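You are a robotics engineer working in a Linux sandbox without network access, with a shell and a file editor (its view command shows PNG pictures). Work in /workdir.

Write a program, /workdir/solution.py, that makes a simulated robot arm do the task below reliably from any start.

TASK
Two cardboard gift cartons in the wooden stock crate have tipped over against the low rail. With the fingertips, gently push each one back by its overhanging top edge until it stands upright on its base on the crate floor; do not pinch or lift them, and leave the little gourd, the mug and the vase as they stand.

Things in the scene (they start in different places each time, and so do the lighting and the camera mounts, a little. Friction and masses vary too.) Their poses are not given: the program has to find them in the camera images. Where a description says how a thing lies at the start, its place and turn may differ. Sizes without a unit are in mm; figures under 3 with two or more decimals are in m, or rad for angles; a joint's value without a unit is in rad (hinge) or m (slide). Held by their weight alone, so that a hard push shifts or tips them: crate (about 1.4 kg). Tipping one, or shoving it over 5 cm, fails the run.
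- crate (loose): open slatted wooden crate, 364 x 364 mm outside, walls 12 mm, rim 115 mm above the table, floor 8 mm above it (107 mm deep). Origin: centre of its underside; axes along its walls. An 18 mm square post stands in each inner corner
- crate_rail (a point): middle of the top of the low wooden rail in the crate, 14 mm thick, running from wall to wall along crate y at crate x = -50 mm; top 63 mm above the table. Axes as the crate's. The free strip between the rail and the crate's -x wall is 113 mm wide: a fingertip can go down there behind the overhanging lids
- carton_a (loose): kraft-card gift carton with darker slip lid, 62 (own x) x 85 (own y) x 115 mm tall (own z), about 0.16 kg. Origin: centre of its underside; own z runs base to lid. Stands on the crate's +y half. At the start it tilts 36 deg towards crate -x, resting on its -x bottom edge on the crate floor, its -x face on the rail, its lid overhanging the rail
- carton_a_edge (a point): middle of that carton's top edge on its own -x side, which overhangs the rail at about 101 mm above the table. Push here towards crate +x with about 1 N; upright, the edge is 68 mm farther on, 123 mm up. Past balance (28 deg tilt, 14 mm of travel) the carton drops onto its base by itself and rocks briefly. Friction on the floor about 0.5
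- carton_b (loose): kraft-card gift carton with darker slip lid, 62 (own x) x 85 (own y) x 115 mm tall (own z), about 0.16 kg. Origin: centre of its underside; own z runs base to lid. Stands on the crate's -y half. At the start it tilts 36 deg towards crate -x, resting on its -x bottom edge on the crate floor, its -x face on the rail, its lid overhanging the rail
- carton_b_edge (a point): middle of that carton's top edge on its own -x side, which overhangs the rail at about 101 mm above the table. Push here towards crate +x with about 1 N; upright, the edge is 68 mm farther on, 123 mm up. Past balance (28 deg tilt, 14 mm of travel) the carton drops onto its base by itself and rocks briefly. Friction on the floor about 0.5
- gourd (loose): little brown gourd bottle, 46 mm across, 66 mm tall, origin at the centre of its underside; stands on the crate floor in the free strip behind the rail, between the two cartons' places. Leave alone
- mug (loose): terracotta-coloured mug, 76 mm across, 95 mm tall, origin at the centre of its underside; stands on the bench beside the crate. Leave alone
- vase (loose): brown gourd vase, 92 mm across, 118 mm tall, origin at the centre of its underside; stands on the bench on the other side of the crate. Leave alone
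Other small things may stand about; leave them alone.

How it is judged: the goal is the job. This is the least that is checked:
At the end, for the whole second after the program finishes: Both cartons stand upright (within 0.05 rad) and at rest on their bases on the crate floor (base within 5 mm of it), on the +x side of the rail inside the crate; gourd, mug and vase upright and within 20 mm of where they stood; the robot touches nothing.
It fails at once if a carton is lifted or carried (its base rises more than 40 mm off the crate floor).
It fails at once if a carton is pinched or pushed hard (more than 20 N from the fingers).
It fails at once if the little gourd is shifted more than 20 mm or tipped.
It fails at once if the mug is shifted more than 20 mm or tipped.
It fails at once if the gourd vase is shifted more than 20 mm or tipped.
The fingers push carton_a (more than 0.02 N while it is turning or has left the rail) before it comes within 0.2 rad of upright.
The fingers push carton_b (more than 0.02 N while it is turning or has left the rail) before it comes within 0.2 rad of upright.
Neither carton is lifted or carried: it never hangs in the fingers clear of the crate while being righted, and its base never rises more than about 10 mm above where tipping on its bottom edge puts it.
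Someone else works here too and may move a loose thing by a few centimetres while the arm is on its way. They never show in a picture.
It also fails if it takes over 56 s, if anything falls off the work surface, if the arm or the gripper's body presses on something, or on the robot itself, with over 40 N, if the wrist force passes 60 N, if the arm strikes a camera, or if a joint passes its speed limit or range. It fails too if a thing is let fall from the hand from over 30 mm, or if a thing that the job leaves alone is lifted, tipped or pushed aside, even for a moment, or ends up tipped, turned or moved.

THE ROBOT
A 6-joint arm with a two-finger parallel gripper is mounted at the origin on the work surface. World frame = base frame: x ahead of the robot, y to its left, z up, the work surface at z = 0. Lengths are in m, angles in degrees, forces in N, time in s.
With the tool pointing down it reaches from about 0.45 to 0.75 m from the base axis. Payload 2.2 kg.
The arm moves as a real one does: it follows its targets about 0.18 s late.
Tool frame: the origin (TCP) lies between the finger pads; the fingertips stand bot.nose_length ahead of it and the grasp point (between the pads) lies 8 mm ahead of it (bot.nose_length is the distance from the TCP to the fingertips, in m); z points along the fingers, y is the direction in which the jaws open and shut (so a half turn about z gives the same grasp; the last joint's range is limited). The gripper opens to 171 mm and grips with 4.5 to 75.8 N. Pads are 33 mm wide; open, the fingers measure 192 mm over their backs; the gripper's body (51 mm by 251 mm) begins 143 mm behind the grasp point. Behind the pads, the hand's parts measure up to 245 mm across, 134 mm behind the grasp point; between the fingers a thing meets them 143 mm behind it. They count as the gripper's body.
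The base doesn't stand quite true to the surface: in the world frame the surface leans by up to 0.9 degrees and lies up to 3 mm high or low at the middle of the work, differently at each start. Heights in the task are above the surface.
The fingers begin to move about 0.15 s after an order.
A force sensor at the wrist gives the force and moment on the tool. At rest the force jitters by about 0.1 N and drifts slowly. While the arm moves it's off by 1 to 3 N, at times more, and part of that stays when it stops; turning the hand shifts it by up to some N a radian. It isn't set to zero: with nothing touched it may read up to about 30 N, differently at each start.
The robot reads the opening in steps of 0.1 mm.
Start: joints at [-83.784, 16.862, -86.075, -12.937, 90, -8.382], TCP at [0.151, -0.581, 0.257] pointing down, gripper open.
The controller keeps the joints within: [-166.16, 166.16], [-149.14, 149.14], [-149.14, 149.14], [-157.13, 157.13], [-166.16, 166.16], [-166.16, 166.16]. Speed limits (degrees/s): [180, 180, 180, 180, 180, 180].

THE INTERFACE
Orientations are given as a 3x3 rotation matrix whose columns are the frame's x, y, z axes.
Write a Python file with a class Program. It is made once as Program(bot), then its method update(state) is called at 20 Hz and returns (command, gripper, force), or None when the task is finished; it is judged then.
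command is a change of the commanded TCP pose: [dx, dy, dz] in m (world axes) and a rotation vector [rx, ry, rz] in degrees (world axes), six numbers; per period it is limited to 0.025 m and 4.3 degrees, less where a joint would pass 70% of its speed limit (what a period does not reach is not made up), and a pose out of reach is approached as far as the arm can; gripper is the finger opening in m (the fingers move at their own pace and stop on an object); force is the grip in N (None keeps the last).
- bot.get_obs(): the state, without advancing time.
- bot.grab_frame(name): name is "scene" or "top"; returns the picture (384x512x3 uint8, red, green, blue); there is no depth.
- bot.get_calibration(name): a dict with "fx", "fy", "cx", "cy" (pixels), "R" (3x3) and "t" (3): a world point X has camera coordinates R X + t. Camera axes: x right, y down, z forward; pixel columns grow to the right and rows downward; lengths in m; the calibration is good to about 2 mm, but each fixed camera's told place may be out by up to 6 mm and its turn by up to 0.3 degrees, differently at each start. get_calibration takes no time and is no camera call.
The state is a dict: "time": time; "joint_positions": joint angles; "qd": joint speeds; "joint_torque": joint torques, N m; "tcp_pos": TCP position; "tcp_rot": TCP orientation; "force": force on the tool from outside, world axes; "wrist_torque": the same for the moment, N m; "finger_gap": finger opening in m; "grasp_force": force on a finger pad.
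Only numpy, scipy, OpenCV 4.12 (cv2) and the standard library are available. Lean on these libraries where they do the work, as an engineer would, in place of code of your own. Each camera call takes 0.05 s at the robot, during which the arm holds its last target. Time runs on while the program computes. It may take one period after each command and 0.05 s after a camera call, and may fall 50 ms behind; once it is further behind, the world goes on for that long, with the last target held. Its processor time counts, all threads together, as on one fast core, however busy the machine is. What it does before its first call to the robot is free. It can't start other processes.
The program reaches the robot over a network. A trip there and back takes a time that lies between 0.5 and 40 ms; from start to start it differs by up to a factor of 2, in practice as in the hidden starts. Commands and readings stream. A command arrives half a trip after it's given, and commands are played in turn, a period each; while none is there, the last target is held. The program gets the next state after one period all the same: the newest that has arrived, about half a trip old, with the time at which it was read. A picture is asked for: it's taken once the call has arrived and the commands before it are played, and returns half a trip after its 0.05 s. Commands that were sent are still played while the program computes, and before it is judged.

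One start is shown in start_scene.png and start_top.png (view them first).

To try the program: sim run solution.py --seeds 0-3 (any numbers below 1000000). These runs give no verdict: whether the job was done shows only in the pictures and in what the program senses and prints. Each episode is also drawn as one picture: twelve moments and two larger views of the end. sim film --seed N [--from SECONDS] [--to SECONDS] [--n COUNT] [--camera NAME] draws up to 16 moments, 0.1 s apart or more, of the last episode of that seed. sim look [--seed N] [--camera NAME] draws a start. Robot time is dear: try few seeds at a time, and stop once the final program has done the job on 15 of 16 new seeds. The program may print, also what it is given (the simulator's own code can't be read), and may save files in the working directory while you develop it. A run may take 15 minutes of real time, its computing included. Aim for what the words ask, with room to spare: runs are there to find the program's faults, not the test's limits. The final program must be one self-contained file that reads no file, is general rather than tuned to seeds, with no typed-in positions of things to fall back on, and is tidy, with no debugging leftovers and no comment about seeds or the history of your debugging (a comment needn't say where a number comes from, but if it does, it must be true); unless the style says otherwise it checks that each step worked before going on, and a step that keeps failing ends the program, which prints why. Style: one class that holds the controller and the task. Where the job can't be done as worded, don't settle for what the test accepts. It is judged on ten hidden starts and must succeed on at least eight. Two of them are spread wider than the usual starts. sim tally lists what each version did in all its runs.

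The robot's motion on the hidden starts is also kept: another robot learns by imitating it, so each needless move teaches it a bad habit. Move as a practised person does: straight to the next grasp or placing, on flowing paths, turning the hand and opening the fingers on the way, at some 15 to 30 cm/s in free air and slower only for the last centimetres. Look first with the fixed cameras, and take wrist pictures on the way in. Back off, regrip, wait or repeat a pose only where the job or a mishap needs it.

View /workdir/start_scene.png

View /workdir/start_top.png

```bash
cd /workdir; ls -la; sim --help; sim run --help; sim look --help; sim film --help; nproc; python3 -c "import cv2,scipy,numpy;print(cv2.__version__,scipy.__version__,numpy.__version__)"
```

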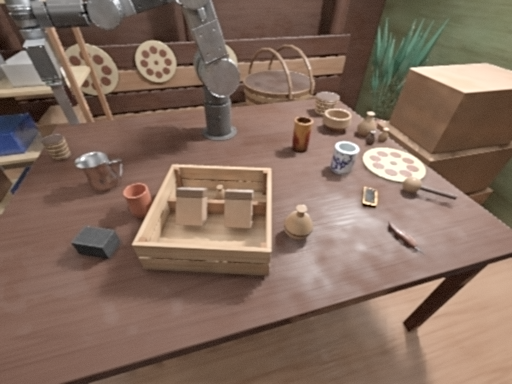

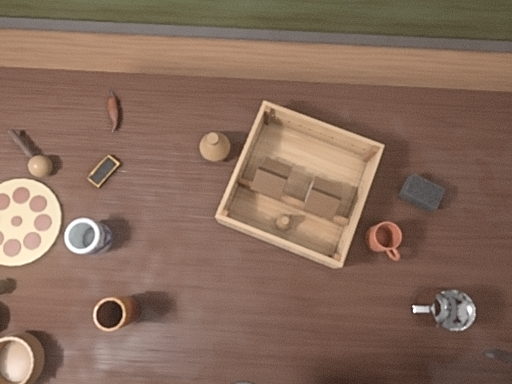

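```text
total 560
drwxr-xr-x  3 agent agent   4096 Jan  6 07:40 .
drwxr-xr-x 23 root  root    4096 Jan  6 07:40 ..
drwxr-xr-x  2 agent agent   4096 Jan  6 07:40 pics
-rw-r--r--  1 agent agent 270762 Jan  1  1970 start_scene.png
-rw-r--r--  1 agent agent 285064 Jan  1  1970 start_top.png
usage: sim [-h] {run,look,film,tally} ...

positional arguments:
  {run,look,film,tally}

options:
  -h, --help            show this help message and exit
usage: sim run [-h] [--seeds SEEDS] [--film] program

positional arguments:
  program

options:
  -h, --help     show this help message and exit
  --seeds SEEDS
  --film
usage: sim look [-h] [--seed SEED] [--camera CAMERA]

options:
  -h, --help       show this help message and exit
  --seed SEED
  --camera CAMERA
usage: sim film [-h] [--seed SEED] [--from START] [--to STOP] [--n N]
                [--camera CAMERA]

options:
  -h, --help       show this help message and exit
  --seed SEED
  --from START
  --to STOP
  --n N
  --camera CAMERA
4
4.12.0 1.16.1 2.3.5
```

```bash
cd /workdir; mkdir -p data; cat > grab.py <<'E'
import numpy as np, pickle, os, time
class Program:
    def __init__(s,bot):
        s.bot=bot
    def update(s,st):
        b=s.bot
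        d={n:(b.grab_frame(n),b.get_calibration(n)) for n in ('scene','top')}
        d['st']=st
        print(st,b.nose_length,d['scene'][1],d['top'][1],[a for a in dir(b) if a[0]!='_'])
        pickle.dump(d,open('data/%d.pkl'%time.time_ns(),'wb'))
        return None
E
time sim run grab.py --seeds 0-3; ls data pics; time sim look --seed 5; sim tally
```

```text
seed 0: ran (1.45 s)
  peaks (forces smoothed over 0.04 s; joint_speed as a share of its limit): {'wrist_N': 0.1, 'joint_speed': 0.0}
  printed:
    {'time': 0.0, 'joint_positions': array([-83.78637835,  16.86418157, -86.65819758, -12.62086477,
            90.00611685,  -8.38310534]), 'qd': array([-0.13205263, -0.01616488, -0.01405095, -0.02962812, -0.12337629,
            0.003933  ]), 'joint_torque': array([-1.29295275e-01, -4.59527927e+01,  2.79839812e+01, -6.31597913e+00,
           -3.52212878e-02,  9.29963649e-03]), 'tcp_pos': array([ 0.15063413, -0.57529366,  0.25116533]), 'tcp_rot': array([[ 0.25200085, -0.9677257 , -0.00159682],
           [-0.96760207, -0.25199448,  0.01565287],
           [-0.01555007, -0.00239945, -0.99987621]]), 'force': array([  6.41661583,  12.54242616, -21.02193943]), 'wrist_torque': array([ 0.42165829, -0.0170463 ,  0.11922179]), 'grasp_force': 0.0, 'finger_gap': 0.17138699999999998} 0.019 {'fx': 254.7926057511187, 'fy': 254.7926057511187, 'cx': 252.80249073743045, 'cy': 191.46747473618464, 'R': array([[ 0.23077475,  0.97289742,  0.01461569],
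           [ 0.62485115, -0.13666904, -0.7686889 ],
           [-0.74585793,  0.18652662, -0.63945583]]), 't': array([-0.13117462, -0.30294933,  1.39442985])} {'fx': 416.27276491868315, 'fy': 416.27276491868315, 'cx': 250.58914126533654, 'cy': 191.61936190376605, 'R': array([[ 0.01086206, -0.99991342, -0.0074271 ],
           [-0.98122465, -0.0092281 , -0.19264742],
           [ 0.1925622 ,  0.0093802 , -0.98123994]]), 't': array([-0.00675699,  0.59895611,  1.129097  ])} ['IKError', 'get_calibration', 'get_obs', 'grab_frame', 'nose_length']
seed 1: ran (1.46 s)
  peaks (forces smoothed over 0.04 s; joint_speed as a share of its limit): {'wrist_N': 0.32, 'joint_speed': 0.0}
  printed:
    {'time': 0.0, 'joint_positions': array([-83.79453487,  17.3109017 , -86.65188602, -12.61762682,
            89.99960199,  -8.38214883]), 'qd': array([-0.197428  ,  0.27243081, -0.35725494,  0.26539266, -0.08293825,
            0.04027099]), 'joint_torque': array([ 6.17333325e-01, -4.34221913e+01,  2.76572872e+01, -6.35186138e+00,
            3.35038098e-02,  2.16494150e-02]), 'tcp_pos': array([ 0.15046178, -0.57479729,  0.24662351]), 'tcp_rot': array([[ 0.25183068, -0.96776796, -0.00254445],
           [-0.96749257, -0.25182038,  0.02333703],
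           [-0.02322557, -0.00341524, -0.99972442]]), 'force': array([  1.92570718, -11.80755438,  -5.41675754]), 'wrist_torque': array([ 0.03080408, -0.00994393,  0.04223415]), 'grasp_force': 0.0, 'finger_gap': 0.17138699999999998} 0.019 {'fx': 254.7926057511187, 'fy': 254.7926057511187, 'cx': 252.80249073743045, 'cy': 191.46747473618464, 'R': array([[ 0.22928197,  0.97319333, -0.01801444],
           [ 0.64342566, -0.16542476, -0.74742095],
           [-0.73036512,  0.15977919, -0.66410647]]), 't': array([-0.1321278 , -0.34241097,  1.37073046])} {'fx': 416.27276491868315, 'fy': 416.27276491868315, 'cx': 250.58914126533654, 'cy': 191.61936190376605, 'R': array([[-1.27145077e-01, -9.91883790e-01,  8.21976772e-04],
           [-9.74212093e-01,  1.24724003e-01, -1.88028511e-01],
           [ 1.86399912e-01, -2.47076793e-02, -9.82163226e-01]]), 't': array([0.0677718 , 0.59852338, 1.11241791])} ['IKError', 'get_calibration', 'get_obs', 'grab_frame', 'nose_length']
seed 2: ran (1.43 s)
  peaks (forces smoothed over 0.04 s; joint_speed as a share of its limit): {'wrist_N': 0.31, 'joint_speed': 0.0}
  printed:
    {'time': 0.0, 'joint_positions': array([-83.78202304,  17.30707939, -86.65342893, -12.62206436,
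            90.00772705,  -8.38190775]), 'qd': array([-0.22542808,  0.26719283, -0.30264334,  0.28033885, -0.09491702,
           -0.02915998]), 'joint_torque': array([-3.38836153e-01, -4.30768027e+01,  2.77250346e+01, -6.36887162e+00,
           -4.27222981e-02, -1.67333544e-02]), 'tcp_pos': array([ 0.15063137, -0.57477804,  0.2466661 ]), 'tcp_rot': array([[ 0.25203822, -0.96771431, -0.00239588],
           [-0.9674418 , -0.25202477,  0.02323532],
           [-0.02308897, -0.00353831, -0.99972715]]), 'force': array([ -0.47787907,  -4.62233402, -18.00067255]), 'wrist_torque': array([ 0.08230681, -0.27532003,  0.06946771]), 'grasp_force': 0.0, 'finger_gap': 0.17138699999999998} 0.019 {'fx': 254.7926057511187, 'fy': 254.7926057511187, 'cx': 252.80249073743045, 'cy': 191.46747473618464, 'R': array([[ 0.2276284 ,  0.97341718,  0.02538319],
           [ 0.63460216, -0.12852612, -0.76207685],
           [-0.7385563 ,  0.18957857, -0.64698884]]), 't': array([-0.15166228, -0.30164992,  1.35979365])} {'fx': 416.27276491868315, 'fy': 416.27276491868315, 'cx': 250.58914126533654, 'cy': 191.61936190376605, 'R': array([[ 0.00239232, -0.99915037, -0.04114373],
           [-0.98063546,  0.0057131 , -0.19575869],
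           [ 0.19582742,  0.04081531, -0.97978862]]), 't': array([0.02650456, 0.59248032, 1.10764582])} ['IKError', 'get_calibration', 'get_obs', 'grab_frame', 'nose_length']
seed 3: ran (1.46 s)
  peaks (forces smoothed over 0.04 s; joint_speed as a share of its limit): {'wrist_N': 0.32, 'joint_speed': 0.0}
  printed:
    {'time': 0.0, 'joint_positions': array([-83.77685531,  17.31002611, -86.65262729, -12.61779587,
            90.01417462,  -8.38238815]), 'qd': array([-0.21048934,  0.28869613, -0.35909131,  0.30026116, -0.12518332,
            0.0053604 ]), 'joint_torque': array([-7.89824387e-01, -4.34084212e+01,  2.76633900e+01, -6.32021412e+00,
           -6.84327681e-02, -3.28565812e-03]), 'tcp_pos': array([ 0.15071432, -0.5747398 ,  0.24662675]), 'tcp_rot': array([[ 0.25213335, -0.96768977, -0.00229824],
           [-0.96741476, -0.25211717,  0.02335855],
           [-0.02318326, -0.00366612, -0.99972451]]), 'force': array([ 5.87464046, -0.11079459,  0.37834853]), 'wrist_torque': array([-0.00957048, -0.07557509,  0.05049939]), 'grasp_force': 0.0, 'finger_gap': 0.17138699999999998} 0.019 {'fx': 254.7926057511187, 'fy': 254.7926057511187, 'cx': 252.80249073743045, 'cy': 191.46747473618464, 'R': array([[ 0.20487551,  0.97878375,  0.0028969 ],
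           [ 0.63661816, -0.13100536, -0.75997034],
           [-0.74346711,  0.15754353, -0.6499513 ]]), 't': array([-0.11451094, -0.30594852,  1.37347024])} {'fx': 416.27276491868315, 'fy': 416.27276491868315, 'cx': 250.58914126533654, 'cy': 191.61936190376605, 'R': array([[ 0.01397879, -0.99984823, -0.01039767],
           [-0.98591049, -0.01204892, -0.16683922],
           [ 0.16668861,  0.01258339, -0.98592929]]), 't': array([-0.01221983,  0.57793927,  1.15003991])} ['IKError', 'get_calibration', 'get_obs', 'grab_frame', 'nose_length']
4 run
data:
1799221282580488691.pkl
1799221282599219990.pkl
1799221282611022910.pkl
1799221282645152808.pkl

pics:
picture: /workdir/pics/look_1.png
version 1, grab.py: 4 runs, on seeds 0-3; peak wrist force 0 N, highest fall 0 mm, largest shift of a thing to be left alone 0 mm
The program as it stands hasn't run.

real	0m5.113s
user	0m0.035s
sys	0m0.004s

real	0m2.263s
user	0m0.034s
sys	0m0.008s
```

```bash
cd /workdir; cat > mont.py <<'E'
import pickle,glob,cv2,numpy as np
fs=sorted(glob.glob('data/*.pkl'))
rows=[]
for f in fs[:4]:
    d=pickle.load(open(f,'rb'))
    rows.append(np.hstack([d['scene'][0],d['top'][0]]))
cv2.imwrite('m.png',np.vstack(rows)[:,:,::-1])
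E
python3 mont.py
```

View /workdir/m.png

View /workdir/pics/look_1.png

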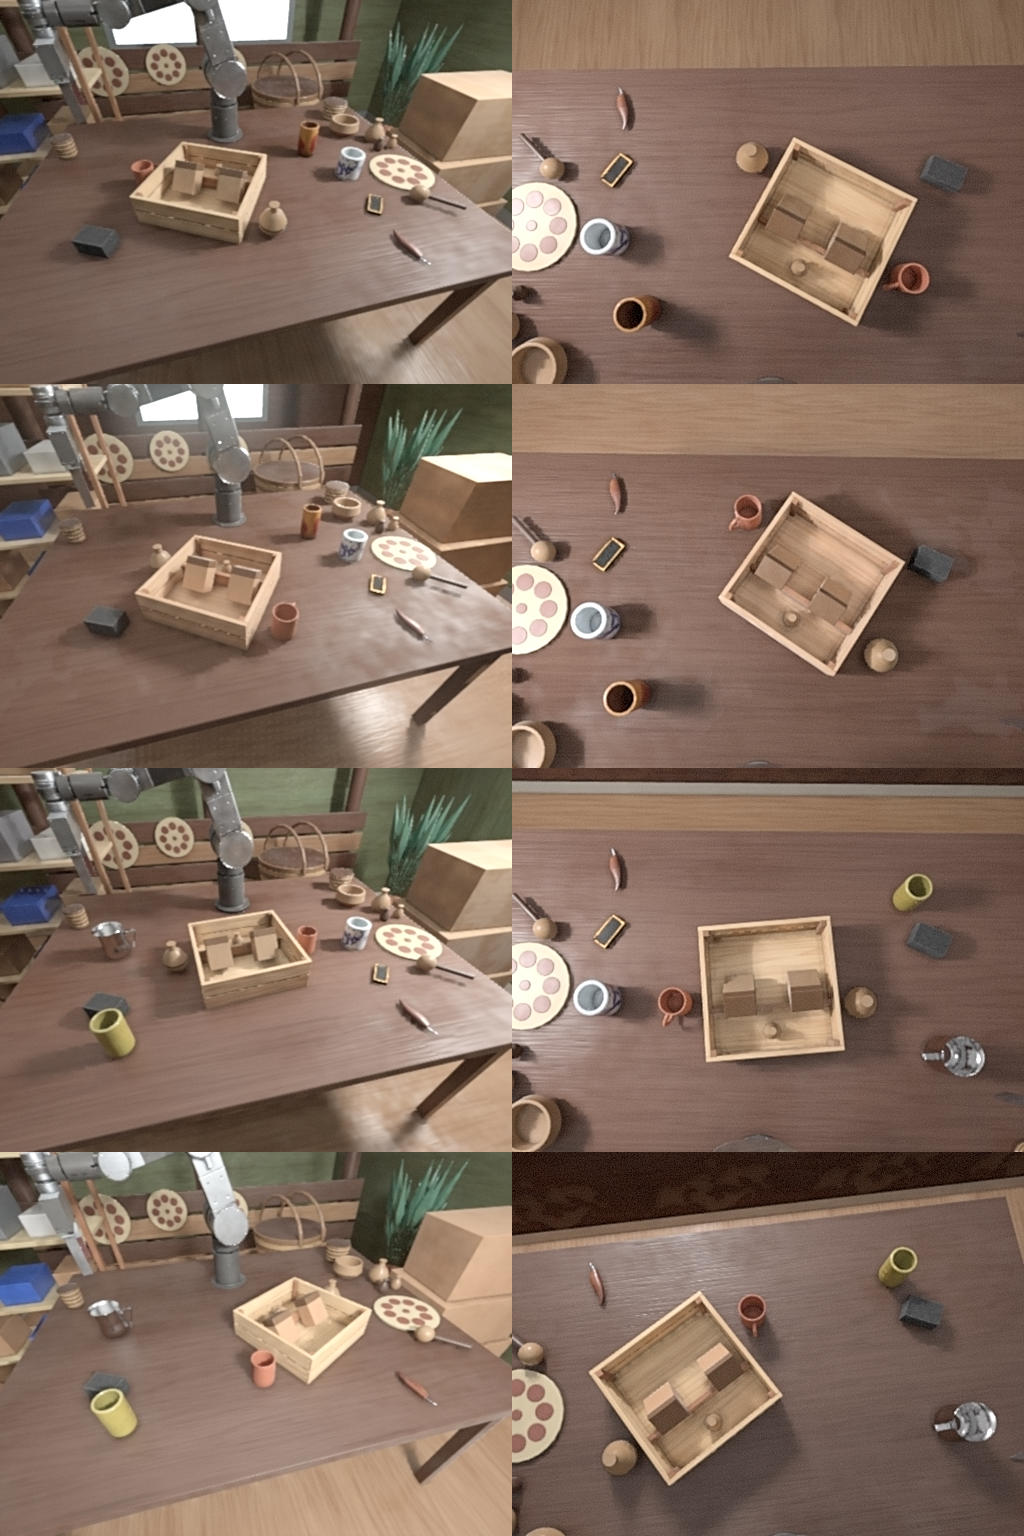

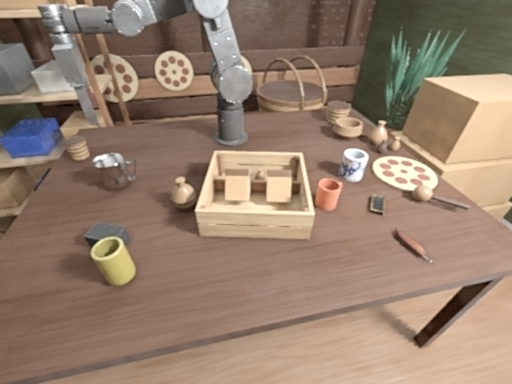

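```bash
cd /workdir; cat > mont.py <<'E'
import pickle,glob,cv2,numpy as np
fs=sorted(glob.glob('data/*.pkl'))
rows=[]
cs=[((200,190),(312,230)),((210,205),(300,200)),((250,190),(260,220)),((300,175),(175,235))]
for f,c in zip(fs[:4],cs):
    d=pickle.load(open(f,'rb'))
    r=[]
    for n,cc,h in zip(('scene','top'),c,(80,105)):
        im=d[n][0][cc[1]-h:cc[1]+h,cc[0]-h:cc[0]+h]
        r.append(cv2.resize(im,(760,760),interpolation=cv2.INTER_CUBIC))
    rows.append(np.hstack(r))
cv2.imwrite('m.png',np.vstack(rows[:2])[:,:,::-1])
cv2.imwrite('m2.png',np.vstack(rows[2:])[:,:,::-1])
E
python3 mont.py
```

View /workdir/m.png

View /workdir/m2.png

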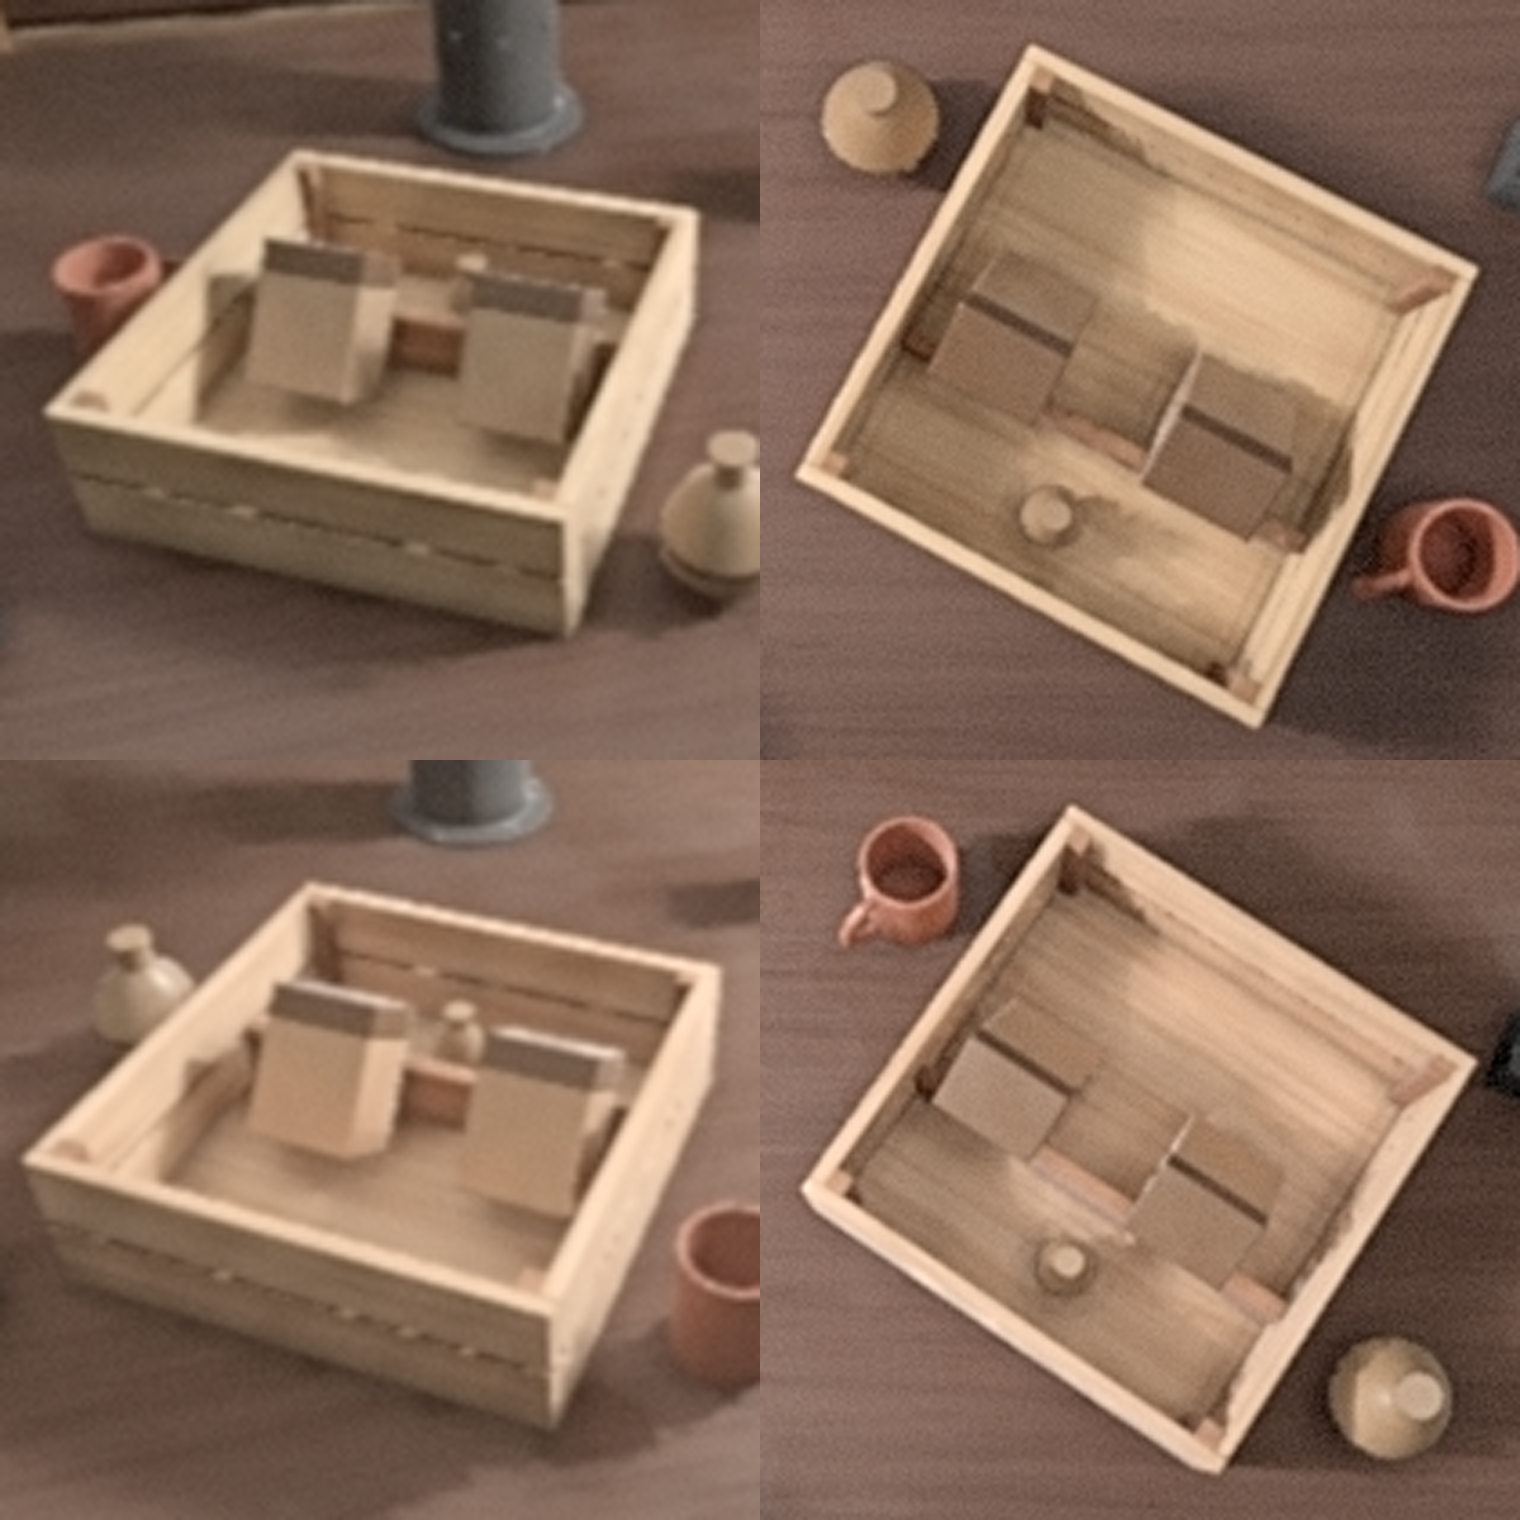

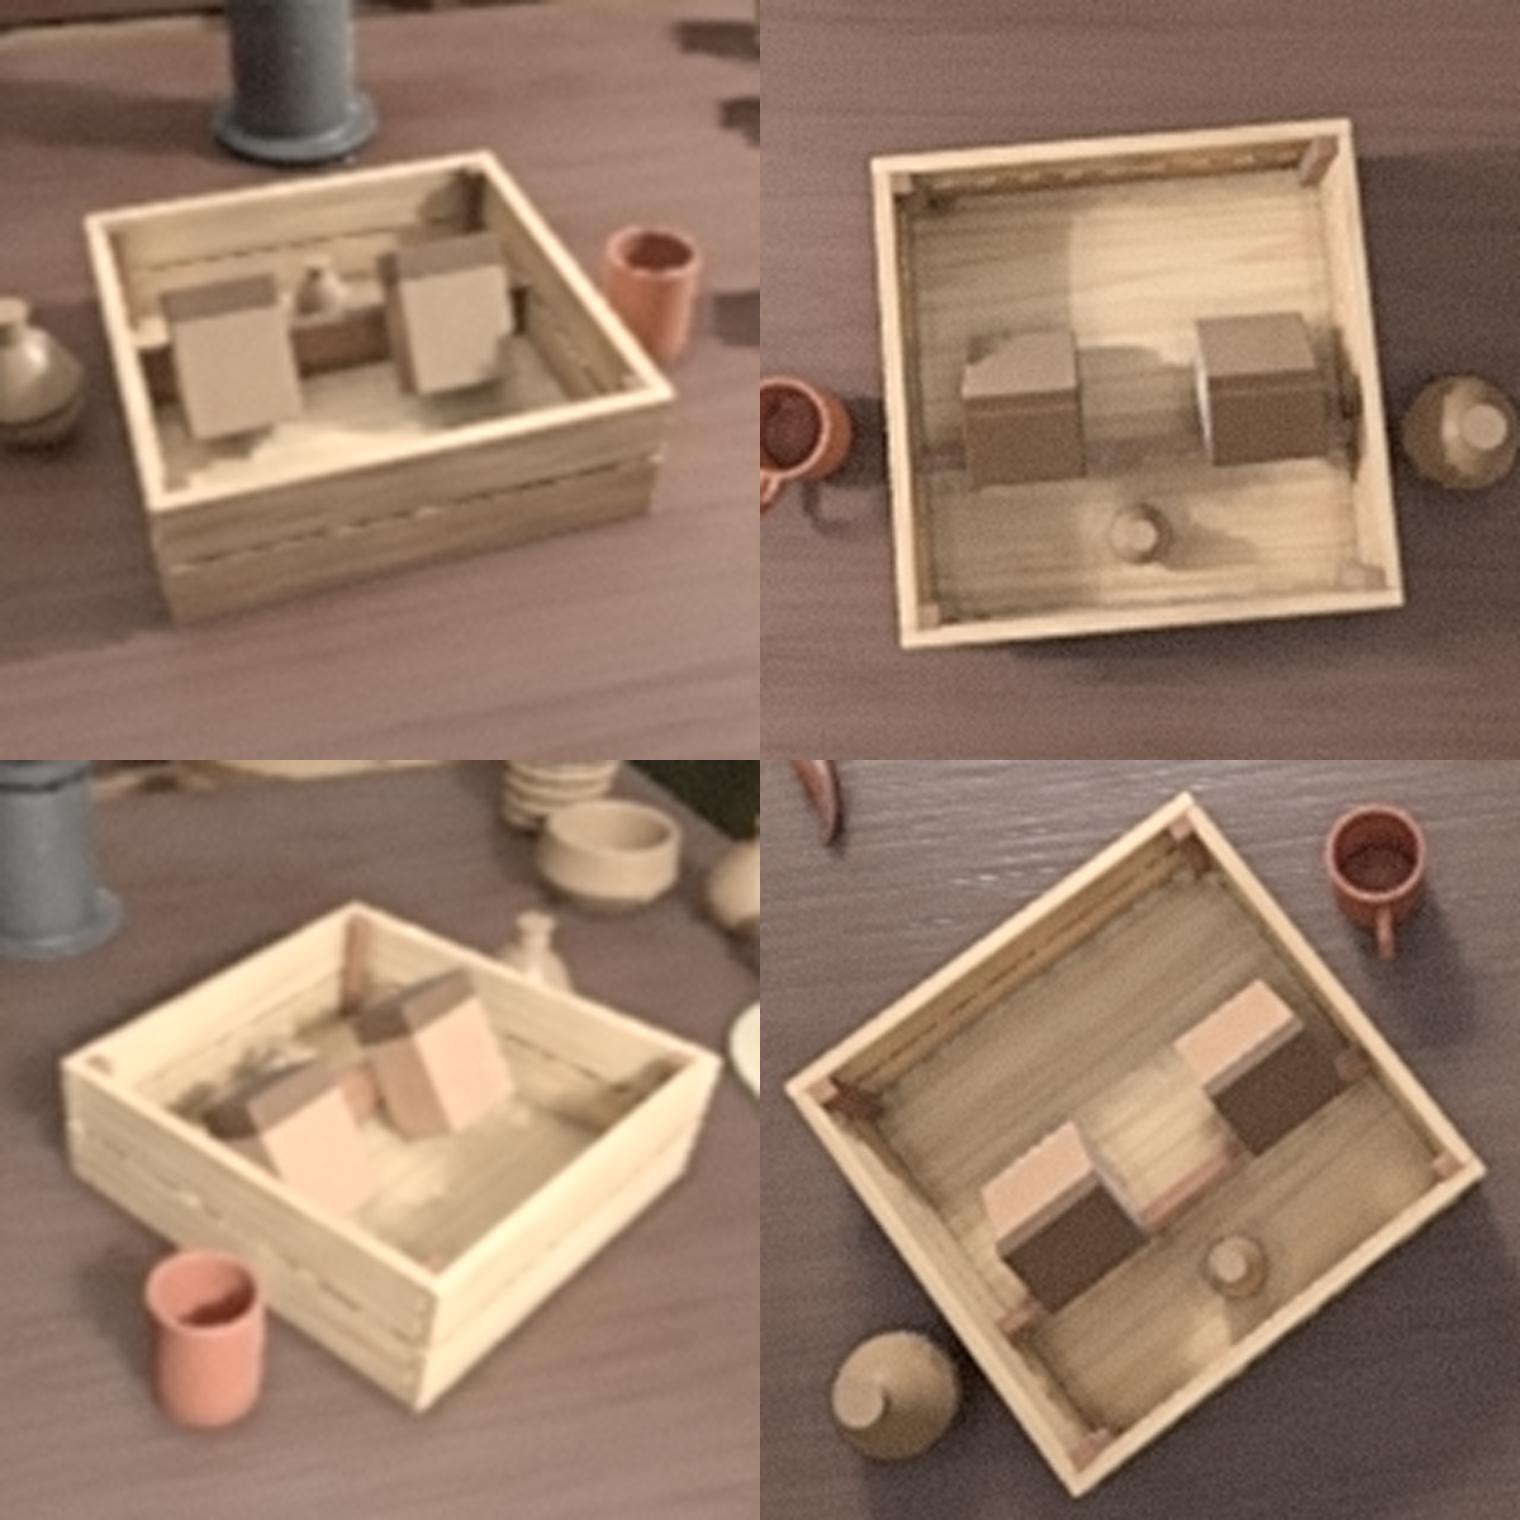

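```bash
cd /workdir; sed -i '/print(st/d' grab.py; sim run grab.py --seeds 4-11 | tail -1
cat > mv.py <<'E'
import numpy as np, pickle, os, time
from scipy.spatial.transform import Rotation as Ro
class Program:
    def __init__(s,bot):
        s.bot=bot;s.k=0;s.log=[];s.fr=[]
    def P(s,k):
        u=np.clip((k-10)/60,0,1);u=u*u*(3-2*u)
        a=np.radians(-75.4+65*u);r=0.6-0.06*u
        v=np.clip((k-70)/10,0,1)
        return np.array([r*np.cos(a),r*np.sin(a),0.257-0.03*v]),75*u
    def update(s,st):
        b=s.bot;s.k+=1
        p,y=s.P(s.k);p0,y0=s.P(s.k-1)
        s.log.append((st,p,y))
        if s.k in(1,30,40,50,60,70,80,105):
            s.fr.append({**{n:(b.grab_frame(n),b.get_calibration(n)) for n in ('scene','top')},'st':st})
        if s.k==105:
            pickle.dump((s.log,s.fr),open('mv.pkl','wb'));return None
        return [*(p-p0),0,0,y-y0],0.0 if s.k>10 else .171,10
E
sim run mv.py --seeds 0
python3 - <<'E'
import pickle,numpy as np,cv2
np.set_printoptions(precision=4,suppress=True,linewidth=200)
log,fr=pickle.load(open('mv.pkl','rb'))
for st,p,y in log[::2]: print('%.3f'%st['time'],p,(st['tcp_pos']-p)*1000,st['tcp_rot'][:2,2],round(np.degrees(np.arctan2(st['tcp_rot'][1,0],st['tcp_rot'][0,0]))+75.4-y,1),st['force'].round(1),round(st['finger_gap'],3))
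im=np.vstack([np.hstack([f['scene'][0],f['top'][0]]) for f in (fr[3],fr[4],fr[-1])])
cv2.imwrite('m.png',cv2.resize(im,None,fx=1.5,fy=1.5,interpolation=cv2.INTER_CUBIC)[:,:,::-1])
E
```

View /workdir/m.png

```text
8 run
seed 0: ran (7.7 s)
  peaks (forces smoothed over 0.04 s; joint_speed as a share of its limit): {'wrist_N': 3.64, 'joint_speed': 0.17}
seed 0 drawn, picture: /workdir/pics/film_13_0.png
1 run
0.000 [ 0.1512 -0.5806  0.257 ] [-0.6075  5.3318 -5.8347] [-0.0016  0.0157] -0.0 [  6.4  12.5 -21. ] 0.171
0.242 [ 0.1512 -0.5806  0.257 ] [-0.5768  5.3363 -5.8165] [-0.0016  0.0156] -0.0 [  6.4  12.6 -21. ] 0.171
0.342 [ 0.1512 -0.5806  0.257 ] [-0.6094  5.3285 -5.8171] [-0.0016  0.0156] -0.0 [  6.3  12.5 -20.9] 0.171
0.442 [ 0.1512 -0.5806  0.257 ] [-0.5855  5.3367 -5.8178] [-0.0016  0.0156] -0.0 [  6.2  12.4 -20.9] 0.171
0.542 [ 0.1512 -0.5806  0.257 ] [-0.5896  5.337  -5.8204] [-0.0016  0.0156] -0.0 [  6.4  12.5 -21.1] 0.171
0.642 [ 0.1518 -0.5804  0.257 ] [-1.1308  5.1413 -5.8153] [-0.0016  0.0156] -0.1 [  6.3  12.5 -20.9] 0.171
0.742 [ 0.1559 -0.5789  0.257 ] [-5.2432  3.6479 -5.8148] [-0.0016  0.0156] -0.5 [  6.4  12.5 -21.1] 0.171
0.842 [ 0.1638 -0.576   0.257 ] [-12.9956   0.7429  -5.7796] [-0.0018  0.0156] -1.5 [  5.7  12.3 -21.3] 0.17
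0.942 [ 0.1752 -0.5715  0.257 ] [-21.1979  -4.2603  -3.9989] [-0.0013  0.011 ] -2.4 [  5.2  11.6 -21.8] 0.16
1.042 [ 0.1897 -0.5654  0.257 ] [-28.8201  -9.7749  -1.6015] [-0.0008  0.0052] -3.4 [  5.9  12.9 -20.3] 0.148
1.142 [ 0.2068 -0.5576  0.257 ] [-35.6401 -14.9021  -0.0183] [-0.0003  0.0018] -4.3 [  5.8  13.  -20.6] 0.135
1.242 [ 0.2262 -0.5479  0.257 ] [-41.6119 -19.4397   0.4211] [-0.0001  0.0006] -5.1 [  4.7  13.1 -21.2] 0.122
1.342 [ 0.2473 -0.5363  0.257 ] [-46.7213 -23.8036   0.1853] [-0.0002  0.001 ] -5.8 [  4.8  13.1 -23. ] 0.11
1.442 [ 0.2698 -0.5228  0.257 ] [-50.8092 -28.604    0.3059] [-0.0002  0.0007] -6.5 [  5.6  10.6 -21.4] 0.097
1.542 [ 0.2931 -0.5072  0.257 ] [-53.8445 -33.5132   0.3516] [-0.0002  0.0006] -7.1 [  4.8  13.8 -21.1] 0.084
1.792 [ 0.3168 -0.4895  0.257 ] [-28.8047 -21.1479   0.7558] [0.0014 0.0006] -4.1 [  6.5  14.5 -21.4] 0.053
1.892 [ 0.3405 -0.4699  0.257 ] [-47.5811 -37.2791   0.6957] [-0.0015 -0.001 ] -6.8 [  3.6  10.6 -20.6] 0.04
1.992 [ 0.3638 -0.4484  0.257 ] [-54.8613 -46.7809   0.0059] [-0.0015  0.0005] -8.1 [  5.   12.6 -20.9] 0.027
2.092 [ 0.3862 -0.4253  0.257 ] [-55.7936 -52.9123   0.1983] [-0.0013  0.0001] -8.7 [  4.9  12.2 -21. ] 0.015
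2.192 [ 0.4075 -0.4007  0.257 ] [-53.9995 -57.306    0.4099] [-0.0008 -0.0002] -9.0 [  3.7  12.4 -21.5] 0.003
2.442 [ 0.4273 -0.375   0.257 ] [-25.4158 -32.5453   0.8619] [0.0014 0.0006] -4.9 [  6.2  15.4 -22. ] 0.0
2.542 [ 0.4454 -0.3485  0.257 ] [-38.6584 -53.0388   0.7303] [-0.0014 -0.0017] -7.5 [  0.3   9.  -20.6] 0.0
2.642 [ 0.4617 -0.3215  0.257 ] [-41.4816 -62.5765   0.0367] [-0.0017 -0.0002] -8.7 [  3.9  11.3 -21.7] 0.0
2.742 [ 0.476  -0.2944  0.257 ] [-38.8849 -66.1844   0.2552] [-0.0013 -0.0005] -8.9 [  5.2  13.8 -23.6] 0.0
2.842 [ 0.4884 -0.2676  0.257 ] [-34.4698 -66.8864   0.4771] [-0.0007 -0.0007] -8.8 [  4.   11.5 -20.5] 0.0
3.092 [ 0.4989 -0.2414  0.257 ] [-14.119  -34.4534   0.8731] [0.001  0.0004] -4.5 [  4.9  15.6 -20.5] 0.0
3.192 [ 0.5075 -0.2164  0.257 ] [-19.7787 -52.59     0.7111] [-0.0008 -0.0019] -6.6 [  2.2   7.9 -20.4] 0.0
3.292 [ 0.5144 -0.1929  0.257 ] [-19.458  -58.0731   0.0889] [-0.0014 -0.0006] -7.2 [  4.1  10.8 -21.7] 0.0
3.392 [ 0.5198 -0.1712  0.257 ] [-16.4037 -57.0865   0.293 ] [-0.001  -0.0008] -7.0 [  2.5  10.6 -20.4] 0.0
3.492 [ 0.5238 -0.1517  0.257 ] [-12.8811 -53.1157   0.4918] [-0.0005 -0.0008] -6.5 [  4.1  12.6 -22.1] 0.0
3.742 [ 0.5267 -0.1347  0.257 ] [ -4.2442 -23.7469   0.7482] [0.0005 0.0001] -2.9 [  3.3  12.  -21.2] 0.0
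3.842 [ 0.5287 -0.1206  0.257 ] [ -5.2329 -32.6222   0.6019] [-0.0002 -0.0012] -3.9 [  3.5   9.4 -20.6] 0.0
3.942 [ 0.53   -0.1095  0.257 ] [ -4.5382 -31.6619   0.2062] [-0.0008 -0.0004] -3.8 [  2.6  11.6 -22.6] 0.0
4.042 [ 0.5307 -0.1019  0.257 ] [ -3.0618 -25.3033   0.4212] [-0.0003 -0.0002] -3.1 [  3.1  11.  -20.1] 0.0
4.142 [ 0.5311 -0.098   0.257 ] [ -1.7182 -17.0352   0.6437] [ 0.0003 -0.0002] -2.1 [  3.2   9.5 -21.7] 0.0
4.392 [ 0.5311 -0.0975  0.254 ] [-0.1971 -2.1535  3.5509] [ 0.0001 -0.0001] -0.3 [  2.6  11.4 -21.2] 0.0
4.492 [ 0.5311 -0.0975  0.248 ] [-0.0916 -1.2342  9.4822] [ 0.0001 -0.0002] -0.1 [  2.9  11.  -21.3] 0.0
4.592 [ 0.5311 -0.0975  0.242 ] [ 0.5539 -0.903  14.6562] [ 0.0032 -0.0013] -0.1 [  3.3  10.8 -20.7] 0.0
4.692 [ 0.5311 -0.0975  0.236 ] [ 0.2797 -0.5585 15.5534] [ 0.0022 -0.001 ] -0.0 [  2.4   9.8 -20.4] 0.0
4.792 [ 0.5311 -0.0975  0.23  ] [-0.3199 -0.2281 14.6728] [-0.0005  0.    ] -0.0 [  2.7  10.5 -21.5] 0.0
5.042 [ 0.5311 -0.0975  0.227 ] [-0.77    0.126   4.1761] [-0.0028  0.0009] -0.0 [  2.6  10.4 -22.2] 0.0
5.142 [ 0.5311 -0.0975  0.227 ] [ 0.2402 -0.1509  3.7121] [ 0.0007 -0.0003] -0.0 [  2.2  10.4 -21.4] 0.0
5.242 [ 0.5311 -0.0975  0.227 ] [ 0.1313 -0.1044  1.8119] [ 0.0005 -0.0003] -0.0 [  3.2  10.1 -21. ] 0.0
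5.342 [ 0.5311 -0.0975  0.227 ] [-0.1821  0.0374  0.6333] [-0.0005  0.0002] -0.0 [  3.   10.8 -21.2] 0.0
5.442 [ 0.5311 -0.0975  0.227 ] [ 0.1453 -0.0726  0.8632] [ 0.0006 -0.0002] -0.0 [  2.8  10.9 -20.7] 0.0
5.542 [ 0.5311 -0.0975  0.227 ] [ 0.1078 -0.0524  0.7745] [ 0.0005 -0.0002] -0.0 [  3.   10.7 -21. ] 0.0
5.642 [ 0.5311 -0.0975  0.227 ] [ 0.0526 -0.0281  0.675 ] [ 0.0003 -0.0001] -0.0 [  3.   10.9 -21. ] 0.0
5.742 [ 0.5311 -0.0975  0.227 ] [ 0.0134 -0.022   0.5655] [ 0.0001 -0.    ] -0.0 [  3.2  10.8 -20.9] 0.0
5.842 [ 0.5311 -0.0975  0.227 ] [-0.0067 -0.0144  0.5226] [ 0.0001 -0.    ] -0.0 [  3.2  10.7 -21. ] 0.0
5.942 [ 0.5311 -0.0975  0.227 ] [-0.0052 -0.0148  0.5127] [0.0001 0.    ] -0.0 [  3.1  10.9 -21.1] 0.0
6.042 [ 0.5311 -0.0975  0.227 ] [-0.0124 -0.0033  0.5005] [0. 0.] -0.0 [  3.1  10.8 -21. ] 0.0
6.142 [ 0.5311 -0.0975  0.227 ] [-0.0258 -0.0006  0.4842] [-0.  0.] -0.0 [  3.   10.8 -21. ] 0.0
6.242 [ 0.5311 -0.0975  0.227 ] [-0.0274 -0.011   0.4831] [-0.  0.] -0.0 [  2.9  11.1 -21.1] 0.0
```

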